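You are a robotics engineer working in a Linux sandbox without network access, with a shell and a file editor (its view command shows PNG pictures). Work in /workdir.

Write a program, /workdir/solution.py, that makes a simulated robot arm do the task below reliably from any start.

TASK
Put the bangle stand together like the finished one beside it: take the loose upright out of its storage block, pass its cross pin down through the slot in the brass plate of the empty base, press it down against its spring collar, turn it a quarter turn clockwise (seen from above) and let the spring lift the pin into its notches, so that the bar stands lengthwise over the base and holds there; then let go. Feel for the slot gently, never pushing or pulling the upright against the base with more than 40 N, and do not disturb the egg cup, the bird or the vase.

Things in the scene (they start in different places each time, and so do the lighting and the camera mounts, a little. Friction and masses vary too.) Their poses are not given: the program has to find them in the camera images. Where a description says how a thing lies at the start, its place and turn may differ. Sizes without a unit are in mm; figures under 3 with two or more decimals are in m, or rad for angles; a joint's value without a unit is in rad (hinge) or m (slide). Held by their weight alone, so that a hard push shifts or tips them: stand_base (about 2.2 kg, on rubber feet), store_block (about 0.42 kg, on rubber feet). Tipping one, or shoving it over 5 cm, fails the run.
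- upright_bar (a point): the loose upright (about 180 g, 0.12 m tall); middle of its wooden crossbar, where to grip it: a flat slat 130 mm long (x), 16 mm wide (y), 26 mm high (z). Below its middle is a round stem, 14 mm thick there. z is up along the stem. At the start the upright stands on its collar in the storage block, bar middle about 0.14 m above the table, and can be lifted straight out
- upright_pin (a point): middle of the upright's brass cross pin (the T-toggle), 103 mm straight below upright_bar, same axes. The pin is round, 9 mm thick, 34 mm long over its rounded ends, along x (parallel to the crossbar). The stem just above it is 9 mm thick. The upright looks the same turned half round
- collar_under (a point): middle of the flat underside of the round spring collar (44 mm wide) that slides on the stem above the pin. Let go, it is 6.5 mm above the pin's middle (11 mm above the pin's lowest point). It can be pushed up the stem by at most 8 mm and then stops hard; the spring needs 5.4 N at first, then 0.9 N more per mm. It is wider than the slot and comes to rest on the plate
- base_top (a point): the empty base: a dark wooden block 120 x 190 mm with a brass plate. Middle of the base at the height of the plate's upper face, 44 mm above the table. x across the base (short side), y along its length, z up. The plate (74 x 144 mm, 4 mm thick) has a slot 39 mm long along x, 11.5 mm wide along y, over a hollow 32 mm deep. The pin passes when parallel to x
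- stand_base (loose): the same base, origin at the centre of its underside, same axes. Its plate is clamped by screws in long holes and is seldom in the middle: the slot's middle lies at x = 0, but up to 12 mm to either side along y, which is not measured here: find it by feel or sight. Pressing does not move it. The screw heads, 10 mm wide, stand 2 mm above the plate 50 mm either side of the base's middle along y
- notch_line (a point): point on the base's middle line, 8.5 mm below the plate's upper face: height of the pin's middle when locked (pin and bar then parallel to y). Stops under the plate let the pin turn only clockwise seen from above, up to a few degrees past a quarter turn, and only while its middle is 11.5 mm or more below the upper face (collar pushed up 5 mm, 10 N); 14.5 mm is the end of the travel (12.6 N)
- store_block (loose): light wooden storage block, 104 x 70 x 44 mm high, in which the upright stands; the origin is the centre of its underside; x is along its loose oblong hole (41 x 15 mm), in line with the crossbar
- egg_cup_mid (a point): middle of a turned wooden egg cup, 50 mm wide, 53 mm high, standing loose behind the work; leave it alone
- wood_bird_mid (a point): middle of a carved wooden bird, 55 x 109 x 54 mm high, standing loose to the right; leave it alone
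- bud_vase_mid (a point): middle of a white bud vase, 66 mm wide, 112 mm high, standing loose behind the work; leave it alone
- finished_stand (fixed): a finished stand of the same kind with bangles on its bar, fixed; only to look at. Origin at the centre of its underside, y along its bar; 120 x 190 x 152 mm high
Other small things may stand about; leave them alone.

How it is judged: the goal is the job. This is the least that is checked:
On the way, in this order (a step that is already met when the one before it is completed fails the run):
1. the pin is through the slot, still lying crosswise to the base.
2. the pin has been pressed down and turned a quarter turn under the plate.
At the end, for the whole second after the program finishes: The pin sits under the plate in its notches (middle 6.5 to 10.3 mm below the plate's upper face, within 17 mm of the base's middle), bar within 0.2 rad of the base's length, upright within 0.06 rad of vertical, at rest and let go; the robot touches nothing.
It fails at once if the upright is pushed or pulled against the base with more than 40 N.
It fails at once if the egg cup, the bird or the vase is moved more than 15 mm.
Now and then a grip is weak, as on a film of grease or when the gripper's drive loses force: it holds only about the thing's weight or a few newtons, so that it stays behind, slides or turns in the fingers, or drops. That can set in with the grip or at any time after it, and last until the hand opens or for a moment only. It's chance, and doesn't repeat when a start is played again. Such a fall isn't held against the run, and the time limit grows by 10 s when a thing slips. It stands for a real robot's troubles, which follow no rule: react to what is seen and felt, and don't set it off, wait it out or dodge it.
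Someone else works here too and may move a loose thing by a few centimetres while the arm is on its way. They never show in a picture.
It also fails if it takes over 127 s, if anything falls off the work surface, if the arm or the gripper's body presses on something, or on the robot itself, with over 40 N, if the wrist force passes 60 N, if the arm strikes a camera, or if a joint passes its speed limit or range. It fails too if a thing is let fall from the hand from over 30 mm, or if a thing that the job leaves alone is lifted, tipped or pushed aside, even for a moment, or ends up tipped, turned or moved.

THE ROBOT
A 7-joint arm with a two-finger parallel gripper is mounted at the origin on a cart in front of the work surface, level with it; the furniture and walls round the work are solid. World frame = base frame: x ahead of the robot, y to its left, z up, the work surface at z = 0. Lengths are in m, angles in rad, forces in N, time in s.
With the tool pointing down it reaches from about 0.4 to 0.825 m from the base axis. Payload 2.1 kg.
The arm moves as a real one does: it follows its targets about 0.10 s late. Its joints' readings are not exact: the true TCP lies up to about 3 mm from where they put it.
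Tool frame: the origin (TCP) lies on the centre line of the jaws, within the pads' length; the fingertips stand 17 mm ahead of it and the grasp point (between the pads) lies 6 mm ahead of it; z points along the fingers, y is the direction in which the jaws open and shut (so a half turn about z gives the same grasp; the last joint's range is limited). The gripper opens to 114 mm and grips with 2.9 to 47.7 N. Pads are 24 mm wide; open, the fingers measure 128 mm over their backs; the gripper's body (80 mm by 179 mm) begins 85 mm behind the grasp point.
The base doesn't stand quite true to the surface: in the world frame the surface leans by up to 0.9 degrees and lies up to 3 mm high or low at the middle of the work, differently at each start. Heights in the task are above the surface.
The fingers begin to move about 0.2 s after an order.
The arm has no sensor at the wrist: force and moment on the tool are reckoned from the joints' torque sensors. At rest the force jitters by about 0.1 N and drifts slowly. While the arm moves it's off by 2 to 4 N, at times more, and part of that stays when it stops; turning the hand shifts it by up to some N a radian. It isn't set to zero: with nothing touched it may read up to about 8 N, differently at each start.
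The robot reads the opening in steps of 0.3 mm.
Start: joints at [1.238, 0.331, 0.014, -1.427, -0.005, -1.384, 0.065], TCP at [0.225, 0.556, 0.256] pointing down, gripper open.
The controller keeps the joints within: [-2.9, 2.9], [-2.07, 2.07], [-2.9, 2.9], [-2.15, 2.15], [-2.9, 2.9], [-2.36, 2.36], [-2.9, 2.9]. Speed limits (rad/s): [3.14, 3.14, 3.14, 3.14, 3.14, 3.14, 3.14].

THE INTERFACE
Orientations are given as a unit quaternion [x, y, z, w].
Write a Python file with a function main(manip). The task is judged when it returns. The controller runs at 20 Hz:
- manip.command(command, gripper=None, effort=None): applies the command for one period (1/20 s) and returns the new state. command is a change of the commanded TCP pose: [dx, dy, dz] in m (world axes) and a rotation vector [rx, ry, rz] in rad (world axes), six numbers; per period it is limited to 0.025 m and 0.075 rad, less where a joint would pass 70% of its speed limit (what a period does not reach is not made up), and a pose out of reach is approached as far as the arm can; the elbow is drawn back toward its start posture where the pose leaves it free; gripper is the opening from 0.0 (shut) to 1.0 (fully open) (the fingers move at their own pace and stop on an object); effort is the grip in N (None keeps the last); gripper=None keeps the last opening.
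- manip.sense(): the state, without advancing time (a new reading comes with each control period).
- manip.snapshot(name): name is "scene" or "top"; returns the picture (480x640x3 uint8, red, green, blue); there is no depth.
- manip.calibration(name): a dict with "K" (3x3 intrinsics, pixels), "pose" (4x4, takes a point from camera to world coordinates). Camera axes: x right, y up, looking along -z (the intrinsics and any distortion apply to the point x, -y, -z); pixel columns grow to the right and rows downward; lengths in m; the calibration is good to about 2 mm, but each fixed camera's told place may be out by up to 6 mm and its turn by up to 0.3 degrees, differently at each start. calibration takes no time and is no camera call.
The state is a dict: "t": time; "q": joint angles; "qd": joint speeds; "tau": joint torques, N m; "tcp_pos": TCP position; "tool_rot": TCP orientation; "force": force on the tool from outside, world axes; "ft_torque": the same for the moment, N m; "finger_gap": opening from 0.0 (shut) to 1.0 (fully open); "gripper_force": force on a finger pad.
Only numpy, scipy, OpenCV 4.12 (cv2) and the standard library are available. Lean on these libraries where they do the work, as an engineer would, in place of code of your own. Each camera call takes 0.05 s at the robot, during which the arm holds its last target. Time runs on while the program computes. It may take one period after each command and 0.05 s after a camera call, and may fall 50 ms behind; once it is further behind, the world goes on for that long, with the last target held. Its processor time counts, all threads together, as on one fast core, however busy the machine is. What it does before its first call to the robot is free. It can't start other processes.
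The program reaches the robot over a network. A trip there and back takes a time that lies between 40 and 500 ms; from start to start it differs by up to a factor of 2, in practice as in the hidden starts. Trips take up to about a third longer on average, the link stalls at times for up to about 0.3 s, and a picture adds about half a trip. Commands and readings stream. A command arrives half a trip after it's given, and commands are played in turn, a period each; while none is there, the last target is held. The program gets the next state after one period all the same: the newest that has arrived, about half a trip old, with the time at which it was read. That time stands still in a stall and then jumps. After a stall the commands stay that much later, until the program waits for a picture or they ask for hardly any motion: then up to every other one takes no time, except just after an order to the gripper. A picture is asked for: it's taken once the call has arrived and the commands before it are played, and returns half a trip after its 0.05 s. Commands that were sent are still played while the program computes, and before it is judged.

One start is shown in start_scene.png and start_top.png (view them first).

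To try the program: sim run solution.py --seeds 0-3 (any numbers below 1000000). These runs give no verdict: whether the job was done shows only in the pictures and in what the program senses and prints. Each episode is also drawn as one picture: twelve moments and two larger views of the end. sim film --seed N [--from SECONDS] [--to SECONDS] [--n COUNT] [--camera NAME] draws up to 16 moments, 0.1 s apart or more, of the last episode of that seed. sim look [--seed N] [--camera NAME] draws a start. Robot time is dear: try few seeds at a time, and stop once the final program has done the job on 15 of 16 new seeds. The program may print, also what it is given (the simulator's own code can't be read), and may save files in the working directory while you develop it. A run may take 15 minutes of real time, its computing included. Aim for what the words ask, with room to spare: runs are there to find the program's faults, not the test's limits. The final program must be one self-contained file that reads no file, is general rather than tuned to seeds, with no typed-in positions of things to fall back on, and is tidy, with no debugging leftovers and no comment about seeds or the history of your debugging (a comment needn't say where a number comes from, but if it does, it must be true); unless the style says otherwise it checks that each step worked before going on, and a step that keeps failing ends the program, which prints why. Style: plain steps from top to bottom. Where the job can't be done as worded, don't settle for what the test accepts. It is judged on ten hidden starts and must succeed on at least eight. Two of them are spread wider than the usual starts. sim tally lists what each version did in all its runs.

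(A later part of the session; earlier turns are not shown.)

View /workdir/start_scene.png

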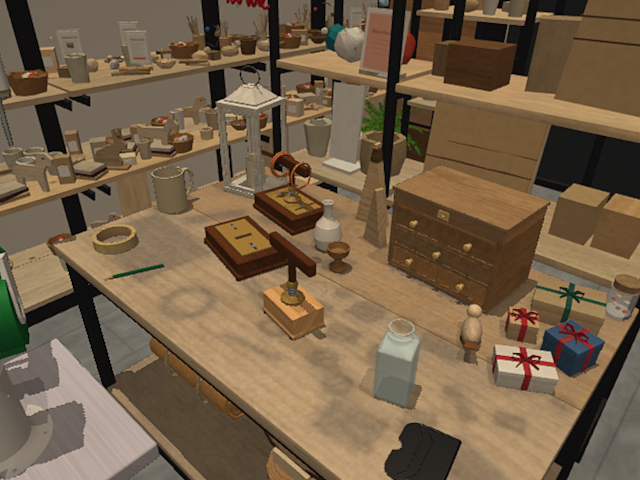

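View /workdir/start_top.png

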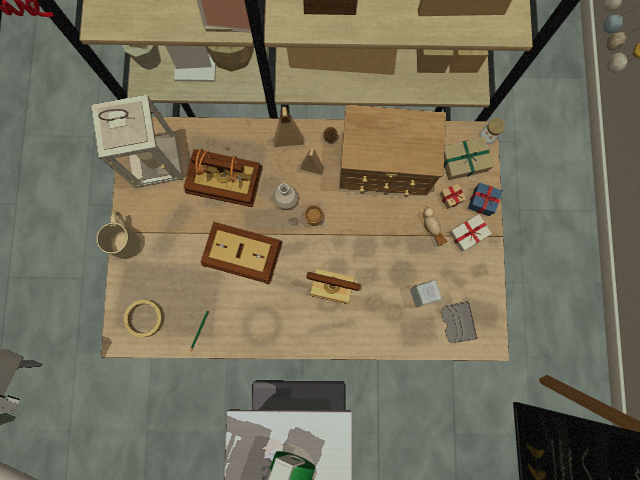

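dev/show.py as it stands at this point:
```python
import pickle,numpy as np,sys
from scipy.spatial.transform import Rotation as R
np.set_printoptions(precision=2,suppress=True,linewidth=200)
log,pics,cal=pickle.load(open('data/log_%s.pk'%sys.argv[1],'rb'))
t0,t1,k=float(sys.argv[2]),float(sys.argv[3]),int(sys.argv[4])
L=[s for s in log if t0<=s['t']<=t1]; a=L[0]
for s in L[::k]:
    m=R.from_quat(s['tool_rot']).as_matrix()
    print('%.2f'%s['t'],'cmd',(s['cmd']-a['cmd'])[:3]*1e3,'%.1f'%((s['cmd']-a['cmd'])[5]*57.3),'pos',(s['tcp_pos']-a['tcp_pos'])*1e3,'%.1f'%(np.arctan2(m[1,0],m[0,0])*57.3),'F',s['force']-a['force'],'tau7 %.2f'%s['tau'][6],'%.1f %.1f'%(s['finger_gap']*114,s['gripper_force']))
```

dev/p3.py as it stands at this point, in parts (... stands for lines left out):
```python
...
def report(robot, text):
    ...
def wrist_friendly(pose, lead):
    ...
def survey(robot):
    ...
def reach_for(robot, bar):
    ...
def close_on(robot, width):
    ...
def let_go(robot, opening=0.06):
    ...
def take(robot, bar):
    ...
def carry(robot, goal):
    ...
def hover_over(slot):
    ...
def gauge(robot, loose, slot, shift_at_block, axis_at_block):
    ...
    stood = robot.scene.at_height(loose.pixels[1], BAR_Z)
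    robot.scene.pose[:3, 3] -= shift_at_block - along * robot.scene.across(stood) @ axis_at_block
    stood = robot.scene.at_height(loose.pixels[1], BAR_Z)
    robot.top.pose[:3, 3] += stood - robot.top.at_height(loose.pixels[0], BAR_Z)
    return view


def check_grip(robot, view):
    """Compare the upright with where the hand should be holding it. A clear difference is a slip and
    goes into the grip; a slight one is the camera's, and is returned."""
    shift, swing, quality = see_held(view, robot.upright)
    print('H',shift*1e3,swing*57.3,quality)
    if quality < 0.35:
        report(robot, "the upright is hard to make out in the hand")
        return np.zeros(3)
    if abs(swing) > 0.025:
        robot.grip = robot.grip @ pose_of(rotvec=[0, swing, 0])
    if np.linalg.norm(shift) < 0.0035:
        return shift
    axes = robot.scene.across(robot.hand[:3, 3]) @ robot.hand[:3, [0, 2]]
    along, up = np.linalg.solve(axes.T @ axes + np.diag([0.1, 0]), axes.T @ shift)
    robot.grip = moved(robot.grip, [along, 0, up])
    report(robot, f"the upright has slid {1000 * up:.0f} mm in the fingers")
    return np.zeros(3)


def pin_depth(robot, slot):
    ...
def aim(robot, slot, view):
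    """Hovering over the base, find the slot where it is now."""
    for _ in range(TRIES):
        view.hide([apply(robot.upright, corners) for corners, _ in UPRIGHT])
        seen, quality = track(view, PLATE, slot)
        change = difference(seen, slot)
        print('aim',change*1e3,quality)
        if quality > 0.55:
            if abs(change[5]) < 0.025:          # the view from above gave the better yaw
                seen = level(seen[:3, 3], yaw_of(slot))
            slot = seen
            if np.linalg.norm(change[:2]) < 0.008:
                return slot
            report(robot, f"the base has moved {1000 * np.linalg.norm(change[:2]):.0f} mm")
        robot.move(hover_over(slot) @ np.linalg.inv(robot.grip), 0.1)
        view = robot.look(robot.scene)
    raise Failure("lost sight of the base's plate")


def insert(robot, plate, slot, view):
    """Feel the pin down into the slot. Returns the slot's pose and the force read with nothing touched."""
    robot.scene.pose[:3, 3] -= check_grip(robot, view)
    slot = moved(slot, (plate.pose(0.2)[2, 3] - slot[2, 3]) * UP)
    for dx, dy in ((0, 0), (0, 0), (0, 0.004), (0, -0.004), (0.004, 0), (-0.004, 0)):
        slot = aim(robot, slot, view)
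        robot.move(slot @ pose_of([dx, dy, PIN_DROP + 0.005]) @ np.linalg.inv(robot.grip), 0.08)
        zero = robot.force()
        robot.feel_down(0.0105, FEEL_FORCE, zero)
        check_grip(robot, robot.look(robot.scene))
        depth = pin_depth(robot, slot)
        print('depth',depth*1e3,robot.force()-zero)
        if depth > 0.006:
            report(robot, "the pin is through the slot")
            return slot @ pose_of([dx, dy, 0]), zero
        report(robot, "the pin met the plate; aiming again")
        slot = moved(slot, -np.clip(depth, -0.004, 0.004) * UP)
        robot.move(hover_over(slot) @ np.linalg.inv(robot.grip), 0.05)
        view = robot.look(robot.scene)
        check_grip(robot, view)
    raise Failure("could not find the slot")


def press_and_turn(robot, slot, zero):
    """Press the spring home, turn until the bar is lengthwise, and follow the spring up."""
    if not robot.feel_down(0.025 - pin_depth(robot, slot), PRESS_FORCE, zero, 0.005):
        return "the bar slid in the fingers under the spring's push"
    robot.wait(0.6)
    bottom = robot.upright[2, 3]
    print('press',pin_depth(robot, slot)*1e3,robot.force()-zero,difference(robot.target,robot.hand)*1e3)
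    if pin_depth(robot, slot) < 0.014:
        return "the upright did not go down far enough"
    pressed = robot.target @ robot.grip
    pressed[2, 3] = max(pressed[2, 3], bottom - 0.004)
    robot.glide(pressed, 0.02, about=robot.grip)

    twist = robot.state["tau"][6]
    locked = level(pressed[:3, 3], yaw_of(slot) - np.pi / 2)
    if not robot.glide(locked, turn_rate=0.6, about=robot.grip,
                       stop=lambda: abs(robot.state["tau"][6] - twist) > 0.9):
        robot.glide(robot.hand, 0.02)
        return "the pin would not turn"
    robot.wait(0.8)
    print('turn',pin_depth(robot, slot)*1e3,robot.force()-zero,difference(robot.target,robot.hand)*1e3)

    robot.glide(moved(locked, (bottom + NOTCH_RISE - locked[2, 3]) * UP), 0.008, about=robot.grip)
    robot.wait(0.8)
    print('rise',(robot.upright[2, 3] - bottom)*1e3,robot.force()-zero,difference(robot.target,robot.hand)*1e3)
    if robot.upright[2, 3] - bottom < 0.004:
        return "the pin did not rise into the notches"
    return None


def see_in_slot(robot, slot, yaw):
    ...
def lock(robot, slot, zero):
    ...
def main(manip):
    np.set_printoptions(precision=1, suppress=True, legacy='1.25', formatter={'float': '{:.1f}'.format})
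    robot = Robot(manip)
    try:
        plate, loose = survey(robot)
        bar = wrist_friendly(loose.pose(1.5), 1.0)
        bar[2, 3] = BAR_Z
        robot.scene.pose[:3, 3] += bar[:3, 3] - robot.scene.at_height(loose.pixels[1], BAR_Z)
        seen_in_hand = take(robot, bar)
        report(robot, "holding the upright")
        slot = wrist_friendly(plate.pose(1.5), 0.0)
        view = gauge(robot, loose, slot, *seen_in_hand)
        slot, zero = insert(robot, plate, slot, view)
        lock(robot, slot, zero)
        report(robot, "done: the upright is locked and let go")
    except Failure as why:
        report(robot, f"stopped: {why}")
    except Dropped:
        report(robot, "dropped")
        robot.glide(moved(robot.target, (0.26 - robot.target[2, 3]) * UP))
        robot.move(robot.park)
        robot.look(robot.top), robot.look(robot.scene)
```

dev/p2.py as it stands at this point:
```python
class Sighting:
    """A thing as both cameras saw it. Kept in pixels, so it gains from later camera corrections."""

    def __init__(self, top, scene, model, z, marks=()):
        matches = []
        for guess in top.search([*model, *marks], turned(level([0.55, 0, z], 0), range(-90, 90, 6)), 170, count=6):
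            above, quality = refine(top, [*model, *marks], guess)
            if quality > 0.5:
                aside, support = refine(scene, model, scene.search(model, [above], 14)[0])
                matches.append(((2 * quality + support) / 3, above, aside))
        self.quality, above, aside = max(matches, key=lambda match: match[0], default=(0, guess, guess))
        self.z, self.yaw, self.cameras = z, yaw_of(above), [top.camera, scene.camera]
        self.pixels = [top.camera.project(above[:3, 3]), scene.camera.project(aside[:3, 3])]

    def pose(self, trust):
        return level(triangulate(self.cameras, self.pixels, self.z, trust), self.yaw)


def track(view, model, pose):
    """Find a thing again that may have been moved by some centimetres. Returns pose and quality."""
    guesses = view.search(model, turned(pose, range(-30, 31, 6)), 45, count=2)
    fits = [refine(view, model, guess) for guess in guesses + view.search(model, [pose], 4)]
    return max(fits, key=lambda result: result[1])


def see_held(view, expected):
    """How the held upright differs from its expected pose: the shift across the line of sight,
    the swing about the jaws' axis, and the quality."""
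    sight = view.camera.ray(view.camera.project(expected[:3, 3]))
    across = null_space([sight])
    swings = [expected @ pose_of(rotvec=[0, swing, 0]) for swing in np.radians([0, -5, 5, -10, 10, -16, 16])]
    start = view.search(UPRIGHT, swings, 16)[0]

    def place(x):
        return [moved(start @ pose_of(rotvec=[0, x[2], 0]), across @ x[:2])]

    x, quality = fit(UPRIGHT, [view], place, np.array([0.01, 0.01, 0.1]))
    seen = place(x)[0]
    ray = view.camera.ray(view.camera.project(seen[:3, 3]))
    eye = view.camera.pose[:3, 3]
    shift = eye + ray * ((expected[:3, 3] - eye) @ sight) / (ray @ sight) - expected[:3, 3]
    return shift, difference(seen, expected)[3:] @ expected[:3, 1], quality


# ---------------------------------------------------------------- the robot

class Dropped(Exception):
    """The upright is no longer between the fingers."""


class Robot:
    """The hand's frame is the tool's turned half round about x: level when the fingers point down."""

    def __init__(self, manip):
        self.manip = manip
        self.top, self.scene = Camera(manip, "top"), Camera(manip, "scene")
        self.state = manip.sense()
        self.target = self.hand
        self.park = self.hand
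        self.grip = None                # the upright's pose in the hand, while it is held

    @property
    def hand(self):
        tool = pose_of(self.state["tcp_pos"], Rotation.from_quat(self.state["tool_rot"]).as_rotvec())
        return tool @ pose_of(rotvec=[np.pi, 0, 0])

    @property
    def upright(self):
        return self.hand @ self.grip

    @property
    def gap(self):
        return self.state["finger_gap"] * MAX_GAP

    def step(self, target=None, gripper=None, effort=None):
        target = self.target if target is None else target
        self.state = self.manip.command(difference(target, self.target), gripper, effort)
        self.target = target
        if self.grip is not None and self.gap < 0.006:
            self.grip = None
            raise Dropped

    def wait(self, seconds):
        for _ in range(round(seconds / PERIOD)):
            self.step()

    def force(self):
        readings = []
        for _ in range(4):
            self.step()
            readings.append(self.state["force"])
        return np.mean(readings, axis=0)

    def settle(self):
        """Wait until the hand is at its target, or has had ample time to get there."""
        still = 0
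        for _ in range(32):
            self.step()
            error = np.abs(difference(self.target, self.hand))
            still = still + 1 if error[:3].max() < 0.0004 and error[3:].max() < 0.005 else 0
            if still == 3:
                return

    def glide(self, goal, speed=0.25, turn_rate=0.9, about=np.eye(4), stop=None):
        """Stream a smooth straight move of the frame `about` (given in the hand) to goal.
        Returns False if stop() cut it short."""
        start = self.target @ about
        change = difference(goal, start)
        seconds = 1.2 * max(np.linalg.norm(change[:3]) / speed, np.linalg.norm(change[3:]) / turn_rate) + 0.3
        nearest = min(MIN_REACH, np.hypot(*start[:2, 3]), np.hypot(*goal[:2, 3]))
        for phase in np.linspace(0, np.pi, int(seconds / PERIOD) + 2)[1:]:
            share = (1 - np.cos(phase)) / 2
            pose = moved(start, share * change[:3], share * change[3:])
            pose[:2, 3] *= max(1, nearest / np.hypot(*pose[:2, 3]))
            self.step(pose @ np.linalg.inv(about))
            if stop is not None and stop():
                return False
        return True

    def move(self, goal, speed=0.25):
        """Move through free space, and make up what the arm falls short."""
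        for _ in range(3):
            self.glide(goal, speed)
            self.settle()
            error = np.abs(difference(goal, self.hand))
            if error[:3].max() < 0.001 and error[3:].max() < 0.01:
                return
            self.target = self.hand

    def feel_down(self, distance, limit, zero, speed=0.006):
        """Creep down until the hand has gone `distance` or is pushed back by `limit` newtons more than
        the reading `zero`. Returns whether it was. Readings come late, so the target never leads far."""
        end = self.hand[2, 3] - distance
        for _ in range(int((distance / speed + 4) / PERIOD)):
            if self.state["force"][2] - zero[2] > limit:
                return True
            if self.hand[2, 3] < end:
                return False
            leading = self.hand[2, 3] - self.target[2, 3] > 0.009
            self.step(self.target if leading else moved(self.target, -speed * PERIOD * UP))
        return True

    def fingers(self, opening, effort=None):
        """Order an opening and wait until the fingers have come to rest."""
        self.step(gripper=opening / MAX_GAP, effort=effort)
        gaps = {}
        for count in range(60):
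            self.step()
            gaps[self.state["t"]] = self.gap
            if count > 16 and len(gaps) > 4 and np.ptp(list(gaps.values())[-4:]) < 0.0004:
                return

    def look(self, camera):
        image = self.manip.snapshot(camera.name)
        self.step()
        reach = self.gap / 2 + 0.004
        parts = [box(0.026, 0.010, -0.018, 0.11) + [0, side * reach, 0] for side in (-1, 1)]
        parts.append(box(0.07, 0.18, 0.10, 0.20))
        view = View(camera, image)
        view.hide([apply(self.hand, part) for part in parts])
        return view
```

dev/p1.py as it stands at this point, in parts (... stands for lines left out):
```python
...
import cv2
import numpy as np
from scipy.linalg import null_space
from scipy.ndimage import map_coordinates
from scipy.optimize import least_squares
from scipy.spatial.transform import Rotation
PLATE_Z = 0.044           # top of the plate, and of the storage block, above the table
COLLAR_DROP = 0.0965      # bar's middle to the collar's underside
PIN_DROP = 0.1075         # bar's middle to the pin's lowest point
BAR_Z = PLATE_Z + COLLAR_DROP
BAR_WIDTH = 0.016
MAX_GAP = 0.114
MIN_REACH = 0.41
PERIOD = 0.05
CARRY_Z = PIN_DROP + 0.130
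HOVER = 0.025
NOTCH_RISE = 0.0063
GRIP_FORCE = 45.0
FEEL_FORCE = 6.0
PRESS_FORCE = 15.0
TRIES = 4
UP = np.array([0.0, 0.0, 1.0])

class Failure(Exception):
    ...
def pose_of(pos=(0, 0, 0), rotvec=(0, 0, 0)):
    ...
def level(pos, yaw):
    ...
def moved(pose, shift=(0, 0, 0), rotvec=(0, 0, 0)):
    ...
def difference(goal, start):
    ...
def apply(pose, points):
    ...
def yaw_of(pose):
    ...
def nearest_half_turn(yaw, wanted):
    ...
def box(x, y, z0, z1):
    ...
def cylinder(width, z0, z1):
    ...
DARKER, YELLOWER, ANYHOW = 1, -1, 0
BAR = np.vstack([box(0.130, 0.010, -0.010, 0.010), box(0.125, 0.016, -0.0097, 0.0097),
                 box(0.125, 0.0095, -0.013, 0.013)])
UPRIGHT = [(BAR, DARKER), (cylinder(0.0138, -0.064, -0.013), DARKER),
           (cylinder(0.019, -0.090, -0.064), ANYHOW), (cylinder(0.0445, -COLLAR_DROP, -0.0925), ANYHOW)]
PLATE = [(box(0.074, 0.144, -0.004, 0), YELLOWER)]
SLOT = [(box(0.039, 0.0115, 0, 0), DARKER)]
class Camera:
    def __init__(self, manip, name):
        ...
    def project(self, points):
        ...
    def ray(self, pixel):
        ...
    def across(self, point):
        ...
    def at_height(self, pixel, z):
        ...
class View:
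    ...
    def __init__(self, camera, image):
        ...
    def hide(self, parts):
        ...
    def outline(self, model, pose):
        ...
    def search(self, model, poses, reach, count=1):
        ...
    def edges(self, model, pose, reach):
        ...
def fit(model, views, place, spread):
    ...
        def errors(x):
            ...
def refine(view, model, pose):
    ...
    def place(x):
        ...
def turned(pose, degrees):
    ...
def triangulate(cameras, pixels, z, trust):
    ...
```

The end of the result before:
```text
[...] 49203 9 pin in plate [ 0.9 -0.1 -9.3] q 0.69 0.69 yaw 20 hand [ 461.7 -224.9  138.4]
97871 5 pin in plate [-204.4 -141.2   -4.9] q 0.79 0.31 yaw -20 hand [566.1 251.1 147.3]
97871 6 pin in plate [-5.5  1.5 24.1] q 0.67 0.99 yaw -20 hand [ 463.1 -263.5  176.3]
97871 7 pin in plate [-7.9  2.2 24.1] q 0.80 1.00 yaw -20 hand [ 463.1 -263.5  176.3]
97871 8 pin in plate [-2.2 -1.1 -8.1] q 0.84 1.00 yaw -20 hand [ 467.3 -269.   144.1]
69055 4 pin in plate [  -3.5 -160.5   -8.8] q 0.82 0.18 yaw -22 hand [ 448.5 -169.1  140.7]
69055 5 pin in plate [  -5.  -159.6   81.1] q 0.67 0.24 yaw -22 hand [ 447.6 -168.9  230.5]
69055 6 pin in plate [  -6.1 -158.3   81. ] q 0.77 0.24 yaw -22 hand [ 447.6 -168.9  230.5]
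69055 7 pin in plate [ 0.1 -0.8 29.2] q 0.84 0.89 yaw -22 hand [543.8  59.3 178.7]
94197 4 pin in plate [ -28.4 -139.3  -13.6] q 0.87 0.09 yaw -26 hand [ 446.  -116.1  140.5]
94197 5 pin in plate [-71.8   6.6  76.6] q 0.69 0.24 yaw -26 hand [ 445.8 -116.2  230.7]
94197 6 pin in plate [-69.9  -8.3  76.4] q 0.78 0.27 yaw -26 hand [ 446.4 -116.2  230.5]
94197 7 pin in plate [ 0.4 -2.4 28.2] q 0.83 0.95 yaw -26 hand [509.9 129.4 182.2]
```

```bash
cd /workdir; python3 - <<'E'
s=open('dev/p3.py').read()
a=s.index('def insert('); b=s.index('def press_and_turn')
s=s[:a]+'''def slide_to_slot(robot, direction):
    """Slide the pin lightly to and fro over the plate; true once it begins to sink."""
    height = robot.hand[2, 3]
    middle = moved(robot.target, (height - 0.0015 - robot.target[2, 3]) * UP)
    robot.glide(middle, 0.02)
    for shift in (0.008 * direction, -0.009 * direction):
        if not robot.glide(moved(middle, shift), 0.006, stop=lambda: robot.hand[2, 3] < height - 0.0008):
            robot.glide(moved(middle, (robot.hand[:3, 3] - middle[:3, 3]) * [1, 1, 0]), 0.03)
            return True
    return False


def insert(robot, plate, slot, view):
    """Feel the pin down into the slot. Returns the slot's pose and the force read with nothing touched."""
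    robot.scene.pose[:3, 3] -= check_grip(robot, view, 0.006)
    slot = moved(slot, (plate.pose(0.2)[2, 3] - slot[2, 3]) * UP)
    # The picture leaves most doubt along the camera's line of sight, so that is searched first.
    sight = (slot[:3, 3] - robot.scene.pose[:3, 3]) * [1, 1, 0]
    for direction in (sight / np.linalg.norm(sight), slot[:3, 1], slot[:3, 0]):
        slot = aim(robot, slot, view)
        robot.move(moved(slot, (PIN_DROP + 0.005) * UP) @ np.linalg.inv(robot.grip), 0.08)
        zero = robot.force()
        if robot.feel_down(0.0105, FEEL_FORCE, zero):
            robot.wait(0.5)
            depth = pin_depth(robot, slot)
            if depth < 0.006:
                report(robot, f"the pin met the plate; feeling for the slot {depth*1e3:.1f}")
                slot = moved(slot, -np.clip(depth, -0.004, 0.004) * UP)
                if slide_to_slot(robot, direction):
                    robot.feel_down(0.006 - pin_depth(robot, slot), 2 * FEEL_FORCE, zero)
        check_grip(robot, robot.look(robot.scene), 0.003)
        print('depth',pin_depth(robot, slot)*1e3,robot.force()-zero)
        if pin_depth(robot, slot) > 0.005:
            report(robot, "the pin is through the slot")
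            pin = apply(robot.upright, -PIN_DROP * UP)
            return moved(slot, (pin - slot[:3, 3]) * [1, 1, 0]), zero
        robot.move(hover_over(slot) @ np.linalg.inv(robot.grip), 0.05)
        view = robot.look(robot.scene)
        check_grip(robot, view, 0.003)
    raise Failure("could not find the slot")


'''+s[b:]
s=s.replace("def check_grip(robot, view):","def check_grip(robot, view, slight):").replace("< 0.0035:","< slight:")
s=s.replace("bottom - 0.004)\n","bottom - 0.0025)\n").replace("- bottom < 0.004:","- bottom < 0.0042:")
s=s.replace("if quality > 0.55:","if quality > 0.5:")
s=s.replace("np.set_printoptions(precision=1, suppress=True, legacy='1.25', formatter={'float': '{:.1f}'.format})","np.set_printoptions(precision=1, suppress=True, formatter={'float': '{:.1f}'.format})\n    import builtins\n    globals()['print'] = lambda *a: builtins.print(*['%.2f' % x if isinstance(x, float) else x for x in a])")
open('dev/p3.py','w').write(s)
E
sed -i 's/NOTCH_RISE = 0.0063/NOTCH_RISE = 0.007/' dev/p1.py
cat dev/p1.py <(echo; echo) dev/p2.py dev/p3.py dev/wrap.py > dev/try.py; sim run dev/try.py --seeds 6-15
```

```text
seed 6: ran (59.27 s, 1.7 s of it while the program computed)
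  peaks (forces smoothed over 0.04 s; joint_speed as a share of its limit): {'wrist_N': 21.2, 'joint_speed': 0.47}
  printed:
    log 20662
    G [0.3 -0.4 -0.1] [0.1 -0.3 -0.2] -0.55 0.83 0.81
     14.2 s  holding the upright
    A [-1.5 1.8 1.4] [-1.6 1.7 1.2] e 0.01 res [-0.1 -0.1 -0.2] -0.42 -0.21 0.84 0.89
    H [-2.0 2.0 1.3] -0.22 0.89
    aim [1.3 1.4 0.0 0.0 0.0 6.1] 0.86
    H [0.3 -0.0 0.3] -0.30 0.86
    depth 7.62 [-0.7 0.2 1.7]
     26.8 s  the pin is through the slot
    press 17.09 [-5.1 -1.3 20.3] [-0.8 -0.1 -3.8 -0.3 1.8 -0.2]
    in slot [4.4 2.6 0.0 0.0 0.0 -23.4] 0.88
     37.2 s  the pin would not turn; gripping again
    in slot [4.4 2.8 0.0 0.0 0.0 -5.3] 0.87
     43.6 s  the grip did not hold; gripping again
    press 19.56 [-1.9 0.7 18.9] [-1.5 -0.1 -6.4 0.8 3.0 0.3]
    turn 19.42 [-0.3 1.9 12.9] [-1.3 0.4 -2.6 -0.6 3.4 -0.9]
    rise 5.18 [2.2 1.5 4.4] [-0.3 0.6 1.8 1.0 -0.6 4.4]
    in slot [3.8 3.0 0.0 0.0 0.0 -6.1] 0.87
     57.8 s  done: the upright is locked and let go
seed 7: ran (41.24 s, 1.48 s of it while the program computed)
  peaks (forces smoothed over 0.04 s; joint_speed as a share of its limit): {'wrist_N': 20.05, 'joint_speed': 0.33}
  printed:
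    log 39301
    G [0.3 -0.2 0.1] [0.3 0.0 0.5] -0.72 0.82 0.74
     13.4 s  holding the upright
    A [-1.1 0.1 -1.1] [-1.4 0.8 -0.7] e -0.55 res [0.2 0.1 0.3] -1.10 -0.36 0.82 0.87
    H [-1.1 0.4 -0.8] -0.37 0.87
    aim [0.1 -0.5 0.0 0.0 0.0 -6.0] 0.85
    H [-0.2 0.2 -0.0] -0.13 0.77
    depth 7.67 [-0.5 0.7 3.3]
     25.6 s  the pin is through the slot
    press 18.89 [-3.1 4.9 19.8] [-0.9 0.6 -3.5 1.4 1.1 -0.4]
    turn 18.89 [-4.2 3.9 20.6] [-2.9 0.9 -2.5 2.5 5.5 -2.3]
    rise 5.48 [-4.4 1.7 5.0] [-2.6 0.4 1.4 2.4 4.6 7.7]
    in slot [2.3 -0.8 0.0 0.0 0.0 -21.3] 0.70
     39.8 s  done: the upright is locked and let go
seed 8: ran (46.79 s, 1.38 s of it while the program computed)
  peaks (forces smoothed over 0.04 s; joint_speed as a share of its limit): {'wrist_N': 17.75, 'joint_speed': 0.31}; upsets: ['stand_base was moved 16 mm at 19.5 s']
  printed:
    log 52882
    G [-0.1 -0.0 -0.2] [-0.2 -0.1 -0.3] 0.31 0.77 0.73
     15.0 s  holding the upright
    A [-0.4 -0.1 -0.8] [1.2 -1.3 -0.9] e 1.46 res [-0.0 -0.1 -0.2] 0.20 0.24 0.83 0.75
    H [0.3 -0.4 -0.4] 0.24 0.77
    aim [10.0 16.0 0.0 0.0 0.0 7.4] 1.00
     23.5 s  the base has moved 19 mm
    aim [-0.1 0.1 -0.0 0.0 0.0 7.0] 0.99
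    H [0.8 0.8 2.6] -1.83 0.65
    depth 7.62 [0.2 -1.7 -0.4]
     30.0 s  the pin is through the slot
    press 19.29 [-3.5 -2.1 17.7] [-0.8 -0.1 -5.3 -0.1 2.6 -0.4]
    turn 19.07 [6.0 7.5 16.2] [-2.6 1.5 -2.7 6.3 4.7 -13.8]
    rise 5.67 [7.5 7.1 4.5] [-2.4 1.8 1.3 6.2 3.1 -11.2]
    in slot [-0.1 -0.1 0.0 0.0 0.0 15.2] 0.86
     45.3 s  done: the upright is locked and let go
seed 9: ran (45.4 s, 1.52 s of it while the program computed)
  peaks (forces smoothed over 0.04 s; joint_speed as a share of its limit): {'wrist_N': 19.22, 'joint_speed': 0.33}; upsets: ['stand_base was moved 22 mm at 17.0 s']
  printed:
    log 09667
    G [2.3 -0.3 2.0] [2.4 -0.3 2.1] -0.57 0.83 0.80
     13.5 s  holding the upright
    A [1.9 -1.6 0.6] [-1.0 0.8 -0.4] e -2.86 res [-0.1 -0.2 -0.3] -0.44 0.91 0.87 0.72
    H [-0.3 -1.1 -1.4] 0.94 0.71
    aim [-24.1 -13.5 -0.0 0.0 0.0 2.4] 1.00
     23.0 s  the base has moved 28 mm
    aim [0.0 0.0 0.0 0.0 0.0 2.5] 1.00
    H [-0.0 0.3 0.2] 0.59 0.71
    depth 7.82 [1.5 -1.6 -0.7]
     29.1 s  the pin is through the slot
    press 20.10 [-0.7 -0.9 19.8] [-0.9 -0.4 -4.5 -0.8 0.2 6.9]
    turn 20.05 [-1.7 2.3 17.9] [-1.5 -0.6 -2.6 -1.9 -0.6 -3.4]
    rise 5.09 [-3.2 -0.1 6.0] [-0.6 -1.7 1.8 -3.5 -1.8 -1.8]
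    in slot [2.8 3.6 0.0 0.0 0.0 -4.0] 0.89
     43.9 s  done: the upright is locked and let go
seed 10: ran (42.13 s, 1.4 s of it while the program computed)
  peaks (forces smoothed over 0.04 s; joint_speed as a share of its limit): {'wrist_N': 19.78, 'joint_speed': 0.32}
  printed:
    log 62156
    G [-0.1 -0.2 -0.3] [-0.2 -0.0 -0.4] -0.69 0.80 0.72
     14.9 s  holding the upright
    A [-1.0 2.4 2.6] [-3.9 4.7 2.5] e -2.72 res [-0.3 -0.2 -0.7] -1.07 -0.48 0.78 0.67
    H [-0.5 1.8 2.2] -0.48 0.67
    aim [1.5 -2.4 -0.0 0.0 0.0 0.5] 0.90
    H [0.3 -0.3 -0.1] 0.16 0.67
    depth 7.31 [0.5 0.0 -0.4]
     26.5 s  the pin is through the slot
    press 16.52 [-4.8 0.7 20.6] [-0.7 0.1 -4.0 0.3 1.3 -0.3]
    turn 16.50 [-0.6 -4.7 20.1] [-1.6 1.3 -2.5 2.8 1.3 -11.2]
    rise 5.30 [1.2 -3.8 8.7] [-1.0 1.2 1.6 0.9 1.0 -7.1]
    in slot [4.8 2.0 0.0 0.0 0.0 -1.7] 0.79
     40.6 s  done: the upright is locked and let go
seed 11: ran (45.0 s, 1.18 s of it while the program computed)
  peaks (forces smoothed over 0.04 s; joint_speed as a share of its limit): {'wrist_N': 18.44, 'joint_speed': 0.32}
  printed:
    log 18059
    G [-3.2 3.5 -1.2] [-2.8 4.2 0.0] 0.26 0.60 0.54
     14.4 s  holding the upright
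    A [-3.4 2.7 0.0] [3.0 -4.4 -3.6] e 8.05 res [-0.7 -0.3 -1.5] 0.11 0.36 0.67 0.79
    H [0.4 -0.1 0.4] 0.29 0.81
    aim [8.2 4.5 0.0 0.0 0.0 6.7] 0.99
     22.9 s  the base has moved 9 mm
    aim [-0.0 0.0 0.0 0.0 0.0 5.1] 0.99
    H [-0.0 0.1 0.1] 0.42 0.79
    depth 7.42 [0.1 5.3 0.1]
     28.6 s  the pin is through the slot
    press 19.07 [-2.2 3.7 18.2] [-1.5 0.8 -5.7 1.0 4.1 0.3]
    turn 18.94 [1.7 6.7 10.8] [-3.4 2.0 -2.6 3.4 6.0 0.5]
    rise 6.06 [4.2 7.1 2.0] [-3.1 2.1 1.0 3.5 4.4 1.6]
    in slot [1.2 -1.5 0.0 0.0 0.0 -6.5] 0.77
     43.5 s  done: the upright is locked and let go
seed 12: ran (58.63 s, 1.19 s of it while the program computed)
  peaks (forces smoothed over 0.04 s; joint_speed as a share of its limit): {'wrist_N': 23.46, 'joint_speed': 0.31}
  printed:
    log 95523
    G [-0.4 0.3 -0.1] [-0.7 0.5 -0.4] 0.37 0.76 0.78
     16.0 s  holding the upright
    A [0.3 -0.3 -0.0] [-0.2 0.2 0.1] e -0.53 res [0.0 0.1 0.2] 0.45 0.54 0.83 0.84
    H [0.8 -0.5 0.2] 0.54 0.84
    aim [-0.2 -0.4 0.0 0.0 0.0 22.6] 0.84
    H [0.0 0.0 0.1] 0.56 0.77
    depth 8.84 [2.5 -1.5 0.3]
     29.2 s  the pin is through the slot
    press 18.65 [-3.1 -3.0 21.1] [-0.2 -0.1 -4.9 1.4 1.0 -1.1]
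    in slot [2.2 -4.1 0.0 0.0 0.0 54.9] 0.66
     39.9 s  the pin would not turn; gripping again
    press 16.84 [-2.7 1.6 21.7] [-0.6 -0.8 -7.7 -0.5 1.9 -0.9]
    turn 16.74 [1.4 3.2 11.5] [-0.9 -2.5 -2.6 -3.0 0.9 -2.5]
    rise 5.30 [3.7 2.2 0.9] [-0.3 -2.5 1.6 -3.2 -0.4 -0.7]
    in slot [1.1 -1.3 0.0 0.0 0.0 -12.9] 0.70
     57.0 s  done: the upright is locked and let go
seed 13: ran (50.04 s, 1.85 s of it while the program computed)
  peaks (forces smoothed over 0.04 s; joint_speed as a share of its limit): {'wrist_N': 21.52, 'joint_speed': 0.32}; upsets: ['stand_base was moved 32 mm at 5.2 s']
  printed:
    log 50250
    G [-0.3 0.7 0.3] [-1.5 0.1 -1.8] 2.64 0.77 0.59
     16.6 s  holding the upright
    A [0.5 -0.7 -0.5] [-0.9 1.2 0.8] e -1.64 res [0.4 0.4 1.2] -0.27 0.35 0.78 0.84
    H [0.5 -0.3 0.1] 0.38 0.84
    aim [-19.7 -28.2 -0.0 0.0 0.0 -1.4] 1.00
     26.0 s  the base has moved 34 mm
    aim [-0.1 -0.1 0.0 0.0 0.0 0.9] 1.00
    H [0.1 -0.3 -0.3] 1.23 0.73
    depth 8.23 [1.3 -0.0 1.4]
     33.2 s  the pin is through the slot
    press 18.83 [-3.6 1.3 21.7] [-0.6 0.0 -5.1 0.5 1.2 -0.2]
    turn 18.77 [3.3 -2.2 17.7] [-1.8 1.9 -2.6 5.2 1.1 -11.8]
    rise 5.29 [4.3 -3.7 4.6] [-1.4 2.0 1.5 2.0 0.6 -6.3]
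    in slot [2.6 -0.6 0.0 0.0 0.0 -8.0] 0.76
     48.4 s  done: the upright is locked and let go
seed 14: ran (43.57 s, 1.54 s of it while the program computed)
  peaks (forces smoothed over 0.04 s; joint_speed as a share of its limit): {'wrist_N': 18.64, 'joint_speed': 0.32}
  printed:
    log 91037
    G [-2.0 1.1 -0.9] [-2.4 1.2 -1.1] 0.34 0.72 0.58
     14.8 s  holding the upright
    A [-0.6 1.1 1.2] [-6.3 5.4 1.3] e -5.05 res [0.1 0.1 0.3] 0.29 0.21 0.76 0.76
    H [0.6 0.4 1.6] 0.22 0.76
    aim [2.7 -5.2 0.0 0.0 0.0 9.3] 0.67
    H [-0.1 0.1 0.1] 0.27 0.80
    depth 8.54 [-1.1 -1.0 0.9]
     27.3 s  the pin is through the slot
    press 18.50 [-3.3 0.2 21.0] [-0.8 0.5 -5.3 0.9 1.9 -0.0]
    turn 18.37 [0.1 0.6 15.7] [-3.9 0.8 -2.6 1.6 7.7 -9.9]
    rise 6.07 [2.5 0.6 6.3] [-3.4 0.9 0.9 1.6 5.8 -7.8]
    in slot [2.7 0.2 0.0 0.0 0.0 7.5] 0.80
     42.0 s  done: the upright is locked and let go
seed 15: ran (45.67 s, 1.43 s of it while the program computed)
  peaks (forces smoothed over 0.04 s; joint_speed as a share of its limit): {'wrist_N': 19.83, 'joint_speed': 0.32}
  printed:
    log 87805
    G [-0.5 0.0 -0.7] [-1.2 0.2 -1.7] -1.35 0.82 0.71
     16.4 s  holding the upright
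    A [2.4 -1.3 0.7] [2.9 -2.1 -0.2] e 0.87 res [-0.3 -0.1 -0.7] -1.11 -0.37 0.67 0.86
    H [2.2 -1.1 0.7] -0.36 0.86
    aim [-0.5 -1.1 0.0 0.0 0.0 -6.6] 0.92
    H [0.1 0.1 0.4] -0.19 0.90
    depth 7.92 [-0.1 -1.4 -0.0]
     29.2 s  the pin is through the slot
    press 19.31 [-2.5 -0.2 20.3] [-1.7 0.3 -4.3 0.1 2.7 -8.4]
    turn 19.36 [-4.6 -3.2 21.0] [-1.7 -0.3 -2.5 -1.1 1.8 -9.9]
    rise 5.31 [-2.8 -3.1 7.2] [-1.6 -0.5 1.6 -1.2 2.4 -8.9]
    in slot [3.4 4.0 0.0 0.0 0.0 -13.0] 0.76
     44.1 s  done: the upright is locked and let go
seed 6 drawn, picture: /workdir/pics/film_37_6.png
seed 7 drawn, picture: /workdir/pics/film_37_7.png
seed 8 drawn, picture: /workdir/pics/film_37_8.png
seed 9 drawn, picture: /workdir/pics/film_37_9.png
seed 10 drawn, picture: /workdir/pics/film_37_10.png
seed 11 drawn, picture: /workdir/pics/film_37_11.png
seed 12 drawn, picture: /workdir/pics/film_37_12.png
seed 13 drawn, picture: /workdir/pics/film_37_13.png
seed 14 drawn, picture: /workdir/pics/film_37_14.png
seed 15 drawn, picture: /workdir/pics/film_37_15.png
10 run
```

```bash
cd /workdir; python3 dev/show.py 20662 29.5 36 3; echo; python3 dev/show.py 20662 39 42 4; echo;  python3 dev/show.py 95523 33 38.5 3; sim tally
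```

```text
29.53 cmd [0. 0. 0.] 0.0 pos [0. 0. 0.] -11.5 F [0. 0. 0.] tau7 0.81 15.8 44.9
29.69 cmd [0. 0. 0.] 0.0 pos [ 0.08 -0.   -0.06] -11.5 F [-0.27 -0.31  2.81] tau7 0.82 15.8 44.9
29.83 cmd [0. 0. 0.] 0.0 pos [ 0.12 -0.   -0.08] -11.5 F [-0.46 -0.28  3.87] tau7 0.86 15.8 44.9
29.98 cmd [0. 0. 0.] 0.0 pos [ 0.13  0.   -0.08] -11.5 F [-0.64 -0.06  4.17] tau7 0.86 15.8 44.9
30.13 cmd [0. 0. 0.] 0.0 pos [ 0.13  0.   -0.08] -11.5 F [-0.64  0.02  4.25] tau7 0.77 15.8 44.9
30.29 cmd [0. 0. 0.] 0.0 pos [ 0.14  0.   -0.09] -11.5 F [-0.81 -0.04  4.31] tau7 0.80 15.8 44.9
30.43 cmd [0.   0.   0.39] 0.0 pos [ 0.15  0.01 -0.09] -11.5 F [-0.83 -0.06  4.48] tau7 0.79 15.8 44.9
30.59 cmd [0.   0.   1.07] 0.0 pos [ 0.15  0.01 -0.09] -11.5 F [-0.96 -0.02  4.63] tau7 0.79 15.8 44.9
30.73 cmd [0.   0.   1.26] -0.0 pos [ 0.16  0.01 -0.09] -11.5 F [-0.84 -0.08  4.76] tau7 0.80 15.8 44.9
30.89 cmd [0.   0.   1.26] -0.7 pos [ 0.13  0.   -0.09] -11.5 F [-0.58  0.09  4.82] tau7 0.79 15.8 44.9
31.04 cmd [0.   0.   1.26] -2.3 pos [ 0.12  0.   -0.09] -11.5 F [-0.67  0.27  4.94] tau7 0.68 15.8 44.9
31.18 cmd [0.   0.   1.26] -4.6 pos [ 0.25  0.02 -0.08] -11.9 F [-0.15  0.78  4.91] tau7 0.72 15.8 44.9
31.33 cmd [0.   0.   1.26] -7.7 pos [ 0.57 -0.03 -0.04] -13.5 F [0.28 2.07 3.39] tau7 0.61 15.8 44.9
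31.48 cmd [0.   0.   1.26] -11.4 pos [ 0.83 -0.21 -0.02] -15.9 F [0.84 2.3  2.6 ] tau7 0.41 15.8 44.9
31.63 cmd [0.   0.   1.26] -15.8 pos [ 1.1  -0.41 -0.  ] -19.1 F [1.12 1.35 0.67] tau7 0.61 15.8 44.9
31.79 cmd [0.   0.   1.26] -20.8 pos [ 1.37 -0.66  0.01] -23.2 F [1.27 0.05 0.1 ] tau7 0.88 15.8 44.9
31.93 cmd [0.   0.   1.26] -26.1 pos [ 1.58 -0.92  0.02] -27.4 F [0.04 1.41 0.84] tau7 0.58 15.8 44.9
32.09 cmd [0.   0.   1.26] -31.9 pos [ 1.78 -1.25  0.03] -32.6 F [1.84 0.09 3.24] tau7 0.96 15.8 44.9
32.23 cmd [0.   0.01 1.26] -37.9 pos [ 1.93 -1.57  0.04] -37.7 F [ 2.72 -0.38  1.67] tau7 1.03 15.8 44.9
32.39 cmd [0.   0.01 1.26] -44.0 pos [ 2.1  -1.72  0.04] -43.8 F [ 1.33 -0.31  1.13] tau7 0.95 15.8 44.9
32.53 cmd [0.01 0.01 1.26] -50.1 pos [ 2.24 -1.72  0.05] -49.5 F [1.57 0.08 0.75] tau7 0.92 15.8 44.9
32.68 cmd [0.01 0.01 1.26] -56.2 pos [ 2.34 -1.71  0.06] -55.6 F [ 1.01 -1.6  -0.01] tau7 1.31 15.8 44.9
32.83 cmd [0.01 0.01 1.26] -62.0 pos [ 2.41 -1.69  0.06] -61.7 F [0.68 1.16 1.77] tau7 0.83 15.8 44.9
32.98 cmd [0.01 0.01 1.26] -67.5 pos [ 2.47 -1.66  0.06] -67.7 F [ 0.57 -0.94 -1.29] tau7 1.12 15.8 44.9
33.13 cmd [0.01 0.01 1.26] -72.6 pos [ 2.52 -1.64  0.05] -73.5 F [ 0.2  -1.39  0.34] tau7 1.26 15.8 44.9
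33.28 cmd [0.01 0.01 1.26] -77.2 pos [ 2.55 -1.62  0.05] -79.0 F [-1.38 -2.06  1.39] tau7 1.50 15.8 44.9
33.44 cmd [0.01 0.01 1.26] -81.2 pos [ 2.44 -1.56  0.03] -84.3 F [-0.11 -2.4   1.45] tau7 1.28 15.8 45.0
33.58 cmd [0.01 0.01 1.26] -84.5 pos [ 2.16 -1.45  0.  ] -88.6 F [-2.32 -2.86  1.47] tau7 1.60 15.8 45.0
33.73 cmd [0.01 0.01 1.26] -87.1 pos [ 1.83 -1.34 -0.02] -92.5 F [-3.89 -1.61  3.35] tau7 1.45 15.8 45.0
33.89 cmd [ 0.06 -0.02  1.31] -88.2 pos [ 1.53 -1.21 -0.04] -95.9 F [-2.34 -3.82  3.39] tau7 1.54 15.8 45.0
34.04 cmd [ 0.68 -0.34  2.  ] -86.8 pos [ 1.31 -1.04 -0.05] -98.4 F [-2.13 -2.65  3.39] tau7 1.36 15.8 45.0
34.19 cmd [ 1.63 -0.84  3.06] -84.7 pos [ 1.36 -0.96 -0.12] -99.0 F [-2.06 -2.56  5.46] tau7 1.01 15.8 45.0
34.33 cmd [ 2.26 -1.17  3.76] -83.3 pos [ 1.6  -0.85 -0.04] -98.1 F [-3.77 -2.4   1.58] tau7 1.12 15.8 45.0
34.49 cmd [ 2.3  -1.19  3.81] -83.2 pos [ 1.92 -0.67  0.03] -96.0 F [-3.79 -1.63 -1.59] tau7 1.07 15.8 45.0
34.64 cmd [ 2.3  -1.19  3.81] -83.2 pos [ 2.01 -0.64  0.06] -94.9 F [-4.47 -1.84 -3.11] tau7 1.29 15.8 45.0
34.79 cmd [ 2.3  -1.19  3.81] -83.2 pos [ 2.52 -0.69 -0.05] -94.6 F [ -5.65  -3.22 -11.02] tau7 1.63 16.4 0.0
34.94 cmd [ 2.3  -1.19  3.81] -83.2 pos [ 1.16 -1.31 -2.22] -94.8 F [ -2.08  -1.69 -14.8 ] tau7 1.38 32.7 0.0
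35.09 cmd [ 2.3  -1.19  3.81] -83.2 pos [ 1.38 -1.41 -1.8 ] -94.7 F [ -2.08  -1.94 -14.11] tau7 1.34 52.8 0.0
35.23 cmd [ 2.3  -1.19  3.81] -83.2 pos [ 1.55 -1.35 -0.92] -94.7 F [ -1.93  -1.7  -14.74] tau7 1.31 59.7 0.0
35.38 cmd [ 2.3  -1.19  3.81] -83.2 pos [ 1.62 -1.28 -0.36] -94.7 F [ -2.66  -1.02 -15.3 ] tau7 1.37 60.0 0.0
35.53 cmd [ 2.2  -1.14  6.79] -83.2 pos [ 1.63 -1.24 -0.13] -94.7 F [ -2.46  -0.82 -15.56] tau7 1.36 60.0 0.0
35.69 cmd [ 1.91 -0.98 15.21] -83.2 pos [ 1.52 -1.25  0.19] -94.7 F [ -1.7   -1.43 -15.63] tau7 1.37 60.0 0.0
35.84 cmd [ 1.48 -0.75 27.53] -83.2 pos [-0.76 -2.01  2.74] -94.7 F [ -1.43  -1.3  -14.58] tau7 1.18 60.0 0.0
35.98 cmd [ 0.99 -0.49 41.53] -83.2 pos [-0.45 -1.65 11.74] -94.7 F [ -2.66  -2.48 -15.69] tau7 1.54 60.0 0.0

39.02 cmd [0. 0. 0.] 0.0 pos [0. 0. 0.] -96.1 F [0. 0. 0.] tau7 1.24 60.0 0.0
39.22 cmd [  0.     0.   -14.29] 0.0 pos [ -0.18   0.11 -18.91] -96.1 F [ 0.5  -2.02  0.2 ] tau7 1.50 60.0 0.0
39.42 cmd [  0.     0.   -19.67] 0.0 pos [ -0.26   0.13 -35.23] -96.1 F [-0.17 -1.12 -0.56] tau7 1.41 60.0 0.0
39.61 cmd [  0.     0.   -19.67] 0.0 pos [ -0.26   0.15 -43.54] -96.1 F [-1.84 -3.3  -0.29] tau7 1.92 60.0 0.0
39.82 cmd [  0.     0.   -19.67] 0.0 pos [ -0.1    0.29 -44.4 ] -96.1 F [-1.16 -2.86  0.17] tau7 1.83 60.0 0.0
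40.01 cmd [  0.     0.   -19.67] 0.0 pos [ -0.18   0.37 -44.54] -96.0 F [-0.88 -2.99 -0.02] tau7 1.86 60.0 0.0
40.22 cmd [  0.     0.   -19.67] 0.0 pos [ -0.2    0.3  -44.67] -96.1 F [-0.95 -2.59  0.23] tau7 1.80 60.0 0.0
40.41 cmd [  0.     0.   -19.67] 0.0 pos [ -0.2    0.24 -44.76] -96.1 F [-1.21 -2.31  0.18] tau7 1.78 56.3 0.0
40.62 cmd [  0.     0.   -19.67] 0.0 pos [ -0.21   0.2  -44.85] -96.1 F [-1.07 -1.9   0.39] tau7 1.79 29.9 0.0
40.82 cmd [  0.     0.   -19.67] 0.0 pos [  1.21   0.07 -44.85] -95.8 F [-0.26 -1.45 -1.46] tau7 1.59 15.8 45.0
41.02 cmd [  0.     0.   -19.67] 0.0 pos [  1.29   0.02 -44.87] -96.0 F [-0.12 -1.65 -1.83] tau7 1.66 16.1 10.0
41.22 cmd [  0.     0.   -19.67] 0.0 pos [  0.79   0.05 -44.82] -96.1 F [ 1.45 -2.47 -3.14] tau7 1.65 16.1 9.9
41.42 cmd [  0.     0.   -19.67] 0.0 pos [ -1.38  -0.15 -44.72] -96.1 F [ 0.27 -1.67 -1.01] tau7 1.57 26.4 0.0
41.61 cmd [  0.     0.   -19.67] 0.0 pos [ -1.98   0.82 -44.6 ] -95.9 F [-0.36 -1.45 -1.56] tau7 1.56 52.0 0.0
41.81 cmd [  0.     0.   -19.67] 0.0 pos [ -1.05   0.28 -44.54] -96.0 F [ 0.63 -0.77 -1.44] tau7 1.35 60.0 0.0

33.02 cmd [0. 0. 0.] 0.0 pos [0. 0. 0.] 8.2 F [0. 0. 0.] tau7 -0.12 15.8 44.8
33.17 cmd [0.   0.   0.92] 0.0 pos [ 0.01  0.   -0.  ] 8.2 F [ 0.13 -0.04  0.01] tau7 -0.03 15.8 44.8
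33.33 cmd [0.   0.   2.05] 0.0 pos [ 0.02  0.01 -0.  ] 8.2 F [-0.04 -0.03 -0.03] tau7 -0.03 15.8 44.8
33.48 cmd [ 0.   -0.    2.33] -0.0 pos [ 0.03  0.01 -0.01] 8.2 F [-0.   -0.12  0.41] tau7 -0.19 15.8 44.8
33.63 cmd [ 0.   -0.01  2.33] -0.7 pos [ 0.02  0.01 -0.01] 8.2 F [0.   0.08 0.09] tau7 -0.09 15.8 44.8
33.77 cmd [ 0.   -0.02  2.33] -2.3 pos [-0.08  0.   -0.  ] 8.2 F [ 1.37  0.26 -0.76] tau7 -0.16 15.8 44.8
33.92 cmd [ 0.   -0.04  2.33] -4.6 pos [-0.13  0.   -0.  ] 8.2 F [ 1.75  0.29 -0.86] tau7 -0.15 15.8 44.8
34.08 cmd [ 0.01 -0.07  2.33] -7.7 pos [-0.14  0.01 -0.  ] 8.1 F [ 1.97  0.06 -0.56] tau7 -0.16 15.8 44.8
34.23 cmd [ 0.   -0.11  2.33] -11.4 pos [0.   0.12 0.02] 6.9 F [ 1.82  1.02 -2.58] tau7 0.13 15.8 44.8
34.38 cmd [ 0.   -0.15  2.33] -15.8 pos [0.11 0.23 0.06] 4.6 F [ 2.77  0.91 -6.18] tau7 0.18 15.8 44.8
34.53 cmd [-0.01 -0.19  2.33] -20.8 pos [0.32 0.36 0.06] 1.7 F [ 3.14  0.89 -7.19] tau7 0.15 15.8 44.8
34.68 cmd [-0.02 -0.24  2.33] -26.1 pos [0.52 0.51 0.06] -2.0 F [ 4.06  1.6  -6.56] tau7 0.16 15.8 44.8
34.83 cmd [-0.04 -0.29  2.33] -31.9 pos [0.7  0.65 0.06] -6.0 F [ 4.16  1.08 -5.61] tau7 0.33 15.8 44.8
34.98 cmd [-0.06 -0.34  2.33] -37.9 pos [0.95 0.79 0.06] -10.9 F [ 4.34  0.39 -5.83] tau7 0.14 15.8 44.8
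35.12 cmd [-0.1  -0.39  2.33] -44.0 pos [1.23 0.85 0.06] -15.8 F [ 4.53  0.34 -7.35] tau7 0.17 15.8 44.8
35.27 cmd [-0.13 -0.43  2.33] -50.1 pos [1.55 0.78 0.06] -21.8 F [ 3.94  0.41 -7.68] tau7 0.34 15.8 44.8
35.42 cmd [-0.17 -0.47  2.33] -56.2 pos [1.93 0.72 0.06] -27.7 F [ 4.28  0.85 -8.57] tau7 0.49 15.8 44.8
35.58 cmd [-0.21 -0.51  2.33] -62.0 pos [2.38 0.66 0.06] -34.2 F [ 5.08  4.11 -6.05] tau7 0.88 15.8 44.8
35.73 cmd [ 0.02 -0.4   2.54] -60.3 pos [2.85 0.61 0.06] -39.9 F [ 4.08  2.39 -6.31] tau7 0.80 15.8 44.8
35.88 cmd [ 0.63 -0.13  3.12] -55.9 pos [3.3  0.56 0.06] -46.3 F [ 4.35  0.84 -8.6 ] tau7 0.60 15.8 44.8
36.03 cmd [1.43 0.23 3.86] -50.2 pos [3.52 0.5  0.07] -51.8 F [ 5.41  2.22 -7.31] tau7 0.78 15.8 44.8
36.18 cmd [2.13 0.54 4.51] -45.2 pos [3.66 0.53 0.  ] -52.2 F [ 4.19  2.74 -4.  ] tau7 0.79 15.8 44.8
36.33 cmd [2.51 0.71 4.86] -42.5 pos [3.89 0.25 0.1 ] -48.5 F [ 5.03  3.96 -9.64] tau7 1.02 15.8 44.8
36.48 cmd [2.53 0.72 4.89] -42.3 pos [ 4.16 -0.19  0.14] -43.0 F [ 4.11  1.74 -9.04] tau7 0.59 15.8 44.8
36.63 cmd [2.53 0.72 4.89] -42.3 pos [ 4.49 -0.78  0.44] -37.8 F [ 4.99  1.28 -9.78] tau7 0.33 15.8 44.8
36.78 cmd [2.53 0.72 4.89] -42.3 pos [ 4.64 -1.1   0.71] -34.8 F [  4.75   2.36 -11.95] tau7 0.62 15.8 44.8
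36.93 cmd [2.53 0.72 4.89] -42.3 pos [ 4.67 -1.14  0.73] -34.2 F [  5.4    1.88 -12.45] tau7 0.42 15.8 44.8
37.08 cmd [2.53 0.72 4.89] -42.3 pos [ 1.55  0.61 -1.92] -33.8 F [  6.32   1.59 -17.74] tau7 0.48 26.1 0.0
37.23 cmd [2.53 0.72 4.89] -42.3 pos [ 1.63  0.77 -2.4 ] -34.0 F [  6.22   1.08 -20.6 ] tau7 0.29 45.1 0.0
37.38 cmd [2.53 0.72 4.89] -42.3 pos [ 3.09  0.59 -1.81] -34.1 F [  5.71   0.41 -20.48] tau7 0.44 59.2 0.0
37.52 cmd [2.53 0.72 4.89] -42.3 pos [ 2.82  0.6  -0.92] -34.1 F [  5.98   0.8  -20.96] tau7 0.40 60.0 0.0
37.67 cmd [2.48 0.7  6.14] -42.3 pos [ 2.7   0.69 -0.24] -34.1 F [  6.47   0.27 -20.79] tau7 0.26 60.0 0.0
37.83 cmd [ 2.19  0.63 12.47] -42.3 pos [2.72 0.76 0.1 ] -34.1 F [  6.21   0.09 -21.07] tau7 0.25 60.0 0.0
37.98 cmd [ 1.7   0.5  23.13] -42.3 pos [2.59 0.74 0.1 ] -34.2 F [  6.41   0.43 -21.28] tau7 0.34 60.0 0.0
38.13 cmd [ 1.1   0.35 36.38] -42.3 pos [1.92 0.56 0.69] -34.2 F [  6.29   0.71 -22.28] tau7 0.34 60.0 0.0
38.28 cmd [ 0.48  0.19 50.  ] -42.3 pos [-0.76 -0.26  4.75] -34.2 F [  5.09   2.15 -22.16] tau7 0.75 60.0 0.0
38.42 cmd [-0.06  0.05 61.75] -42.3 pos [ 0.28  0.04 15.06] -34.2 F [  4.46   1.37 -21.32] tau7 0.63 60.0 0.0
version 1, dev/grab.py: 2 runs, on seeds 0-1; peak wrist force 0 N, highest fall 0 mm, largest shift of a thing to be left alone 0 mm
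version 2, dev/grab.py: 18 runs, on seeds 2-19; peak wrist force 1 N, highest fall 0 mm, largest shift of a thing to be left alone 0 mm
version 3, dev/exp1.py: 1 runs, on seeds 4; peak wrist force 10 N, highest fall 0 mm, largest shift of a thing to be left alone 6 mm
version 4, dev/try.py: 2 runs, on seeds 4-5; peak wrist force 24 N, highest fall 3 mm, largest shift of a thing to be left alone 7 mm
version 5, dev/try.py: 4 runs, on seeds 0-3; peak wrist force 23 N, highest fall 0 mm, largest shift of a thing to be left alone 3 mm
version 6, dev/try.py: 10 runs, on seeds 6-15; peak wrist force 24 N, highest fall 0 mm, largest shift of a thing to be left alone 2 mm
The program as it stands hasn't run.
```

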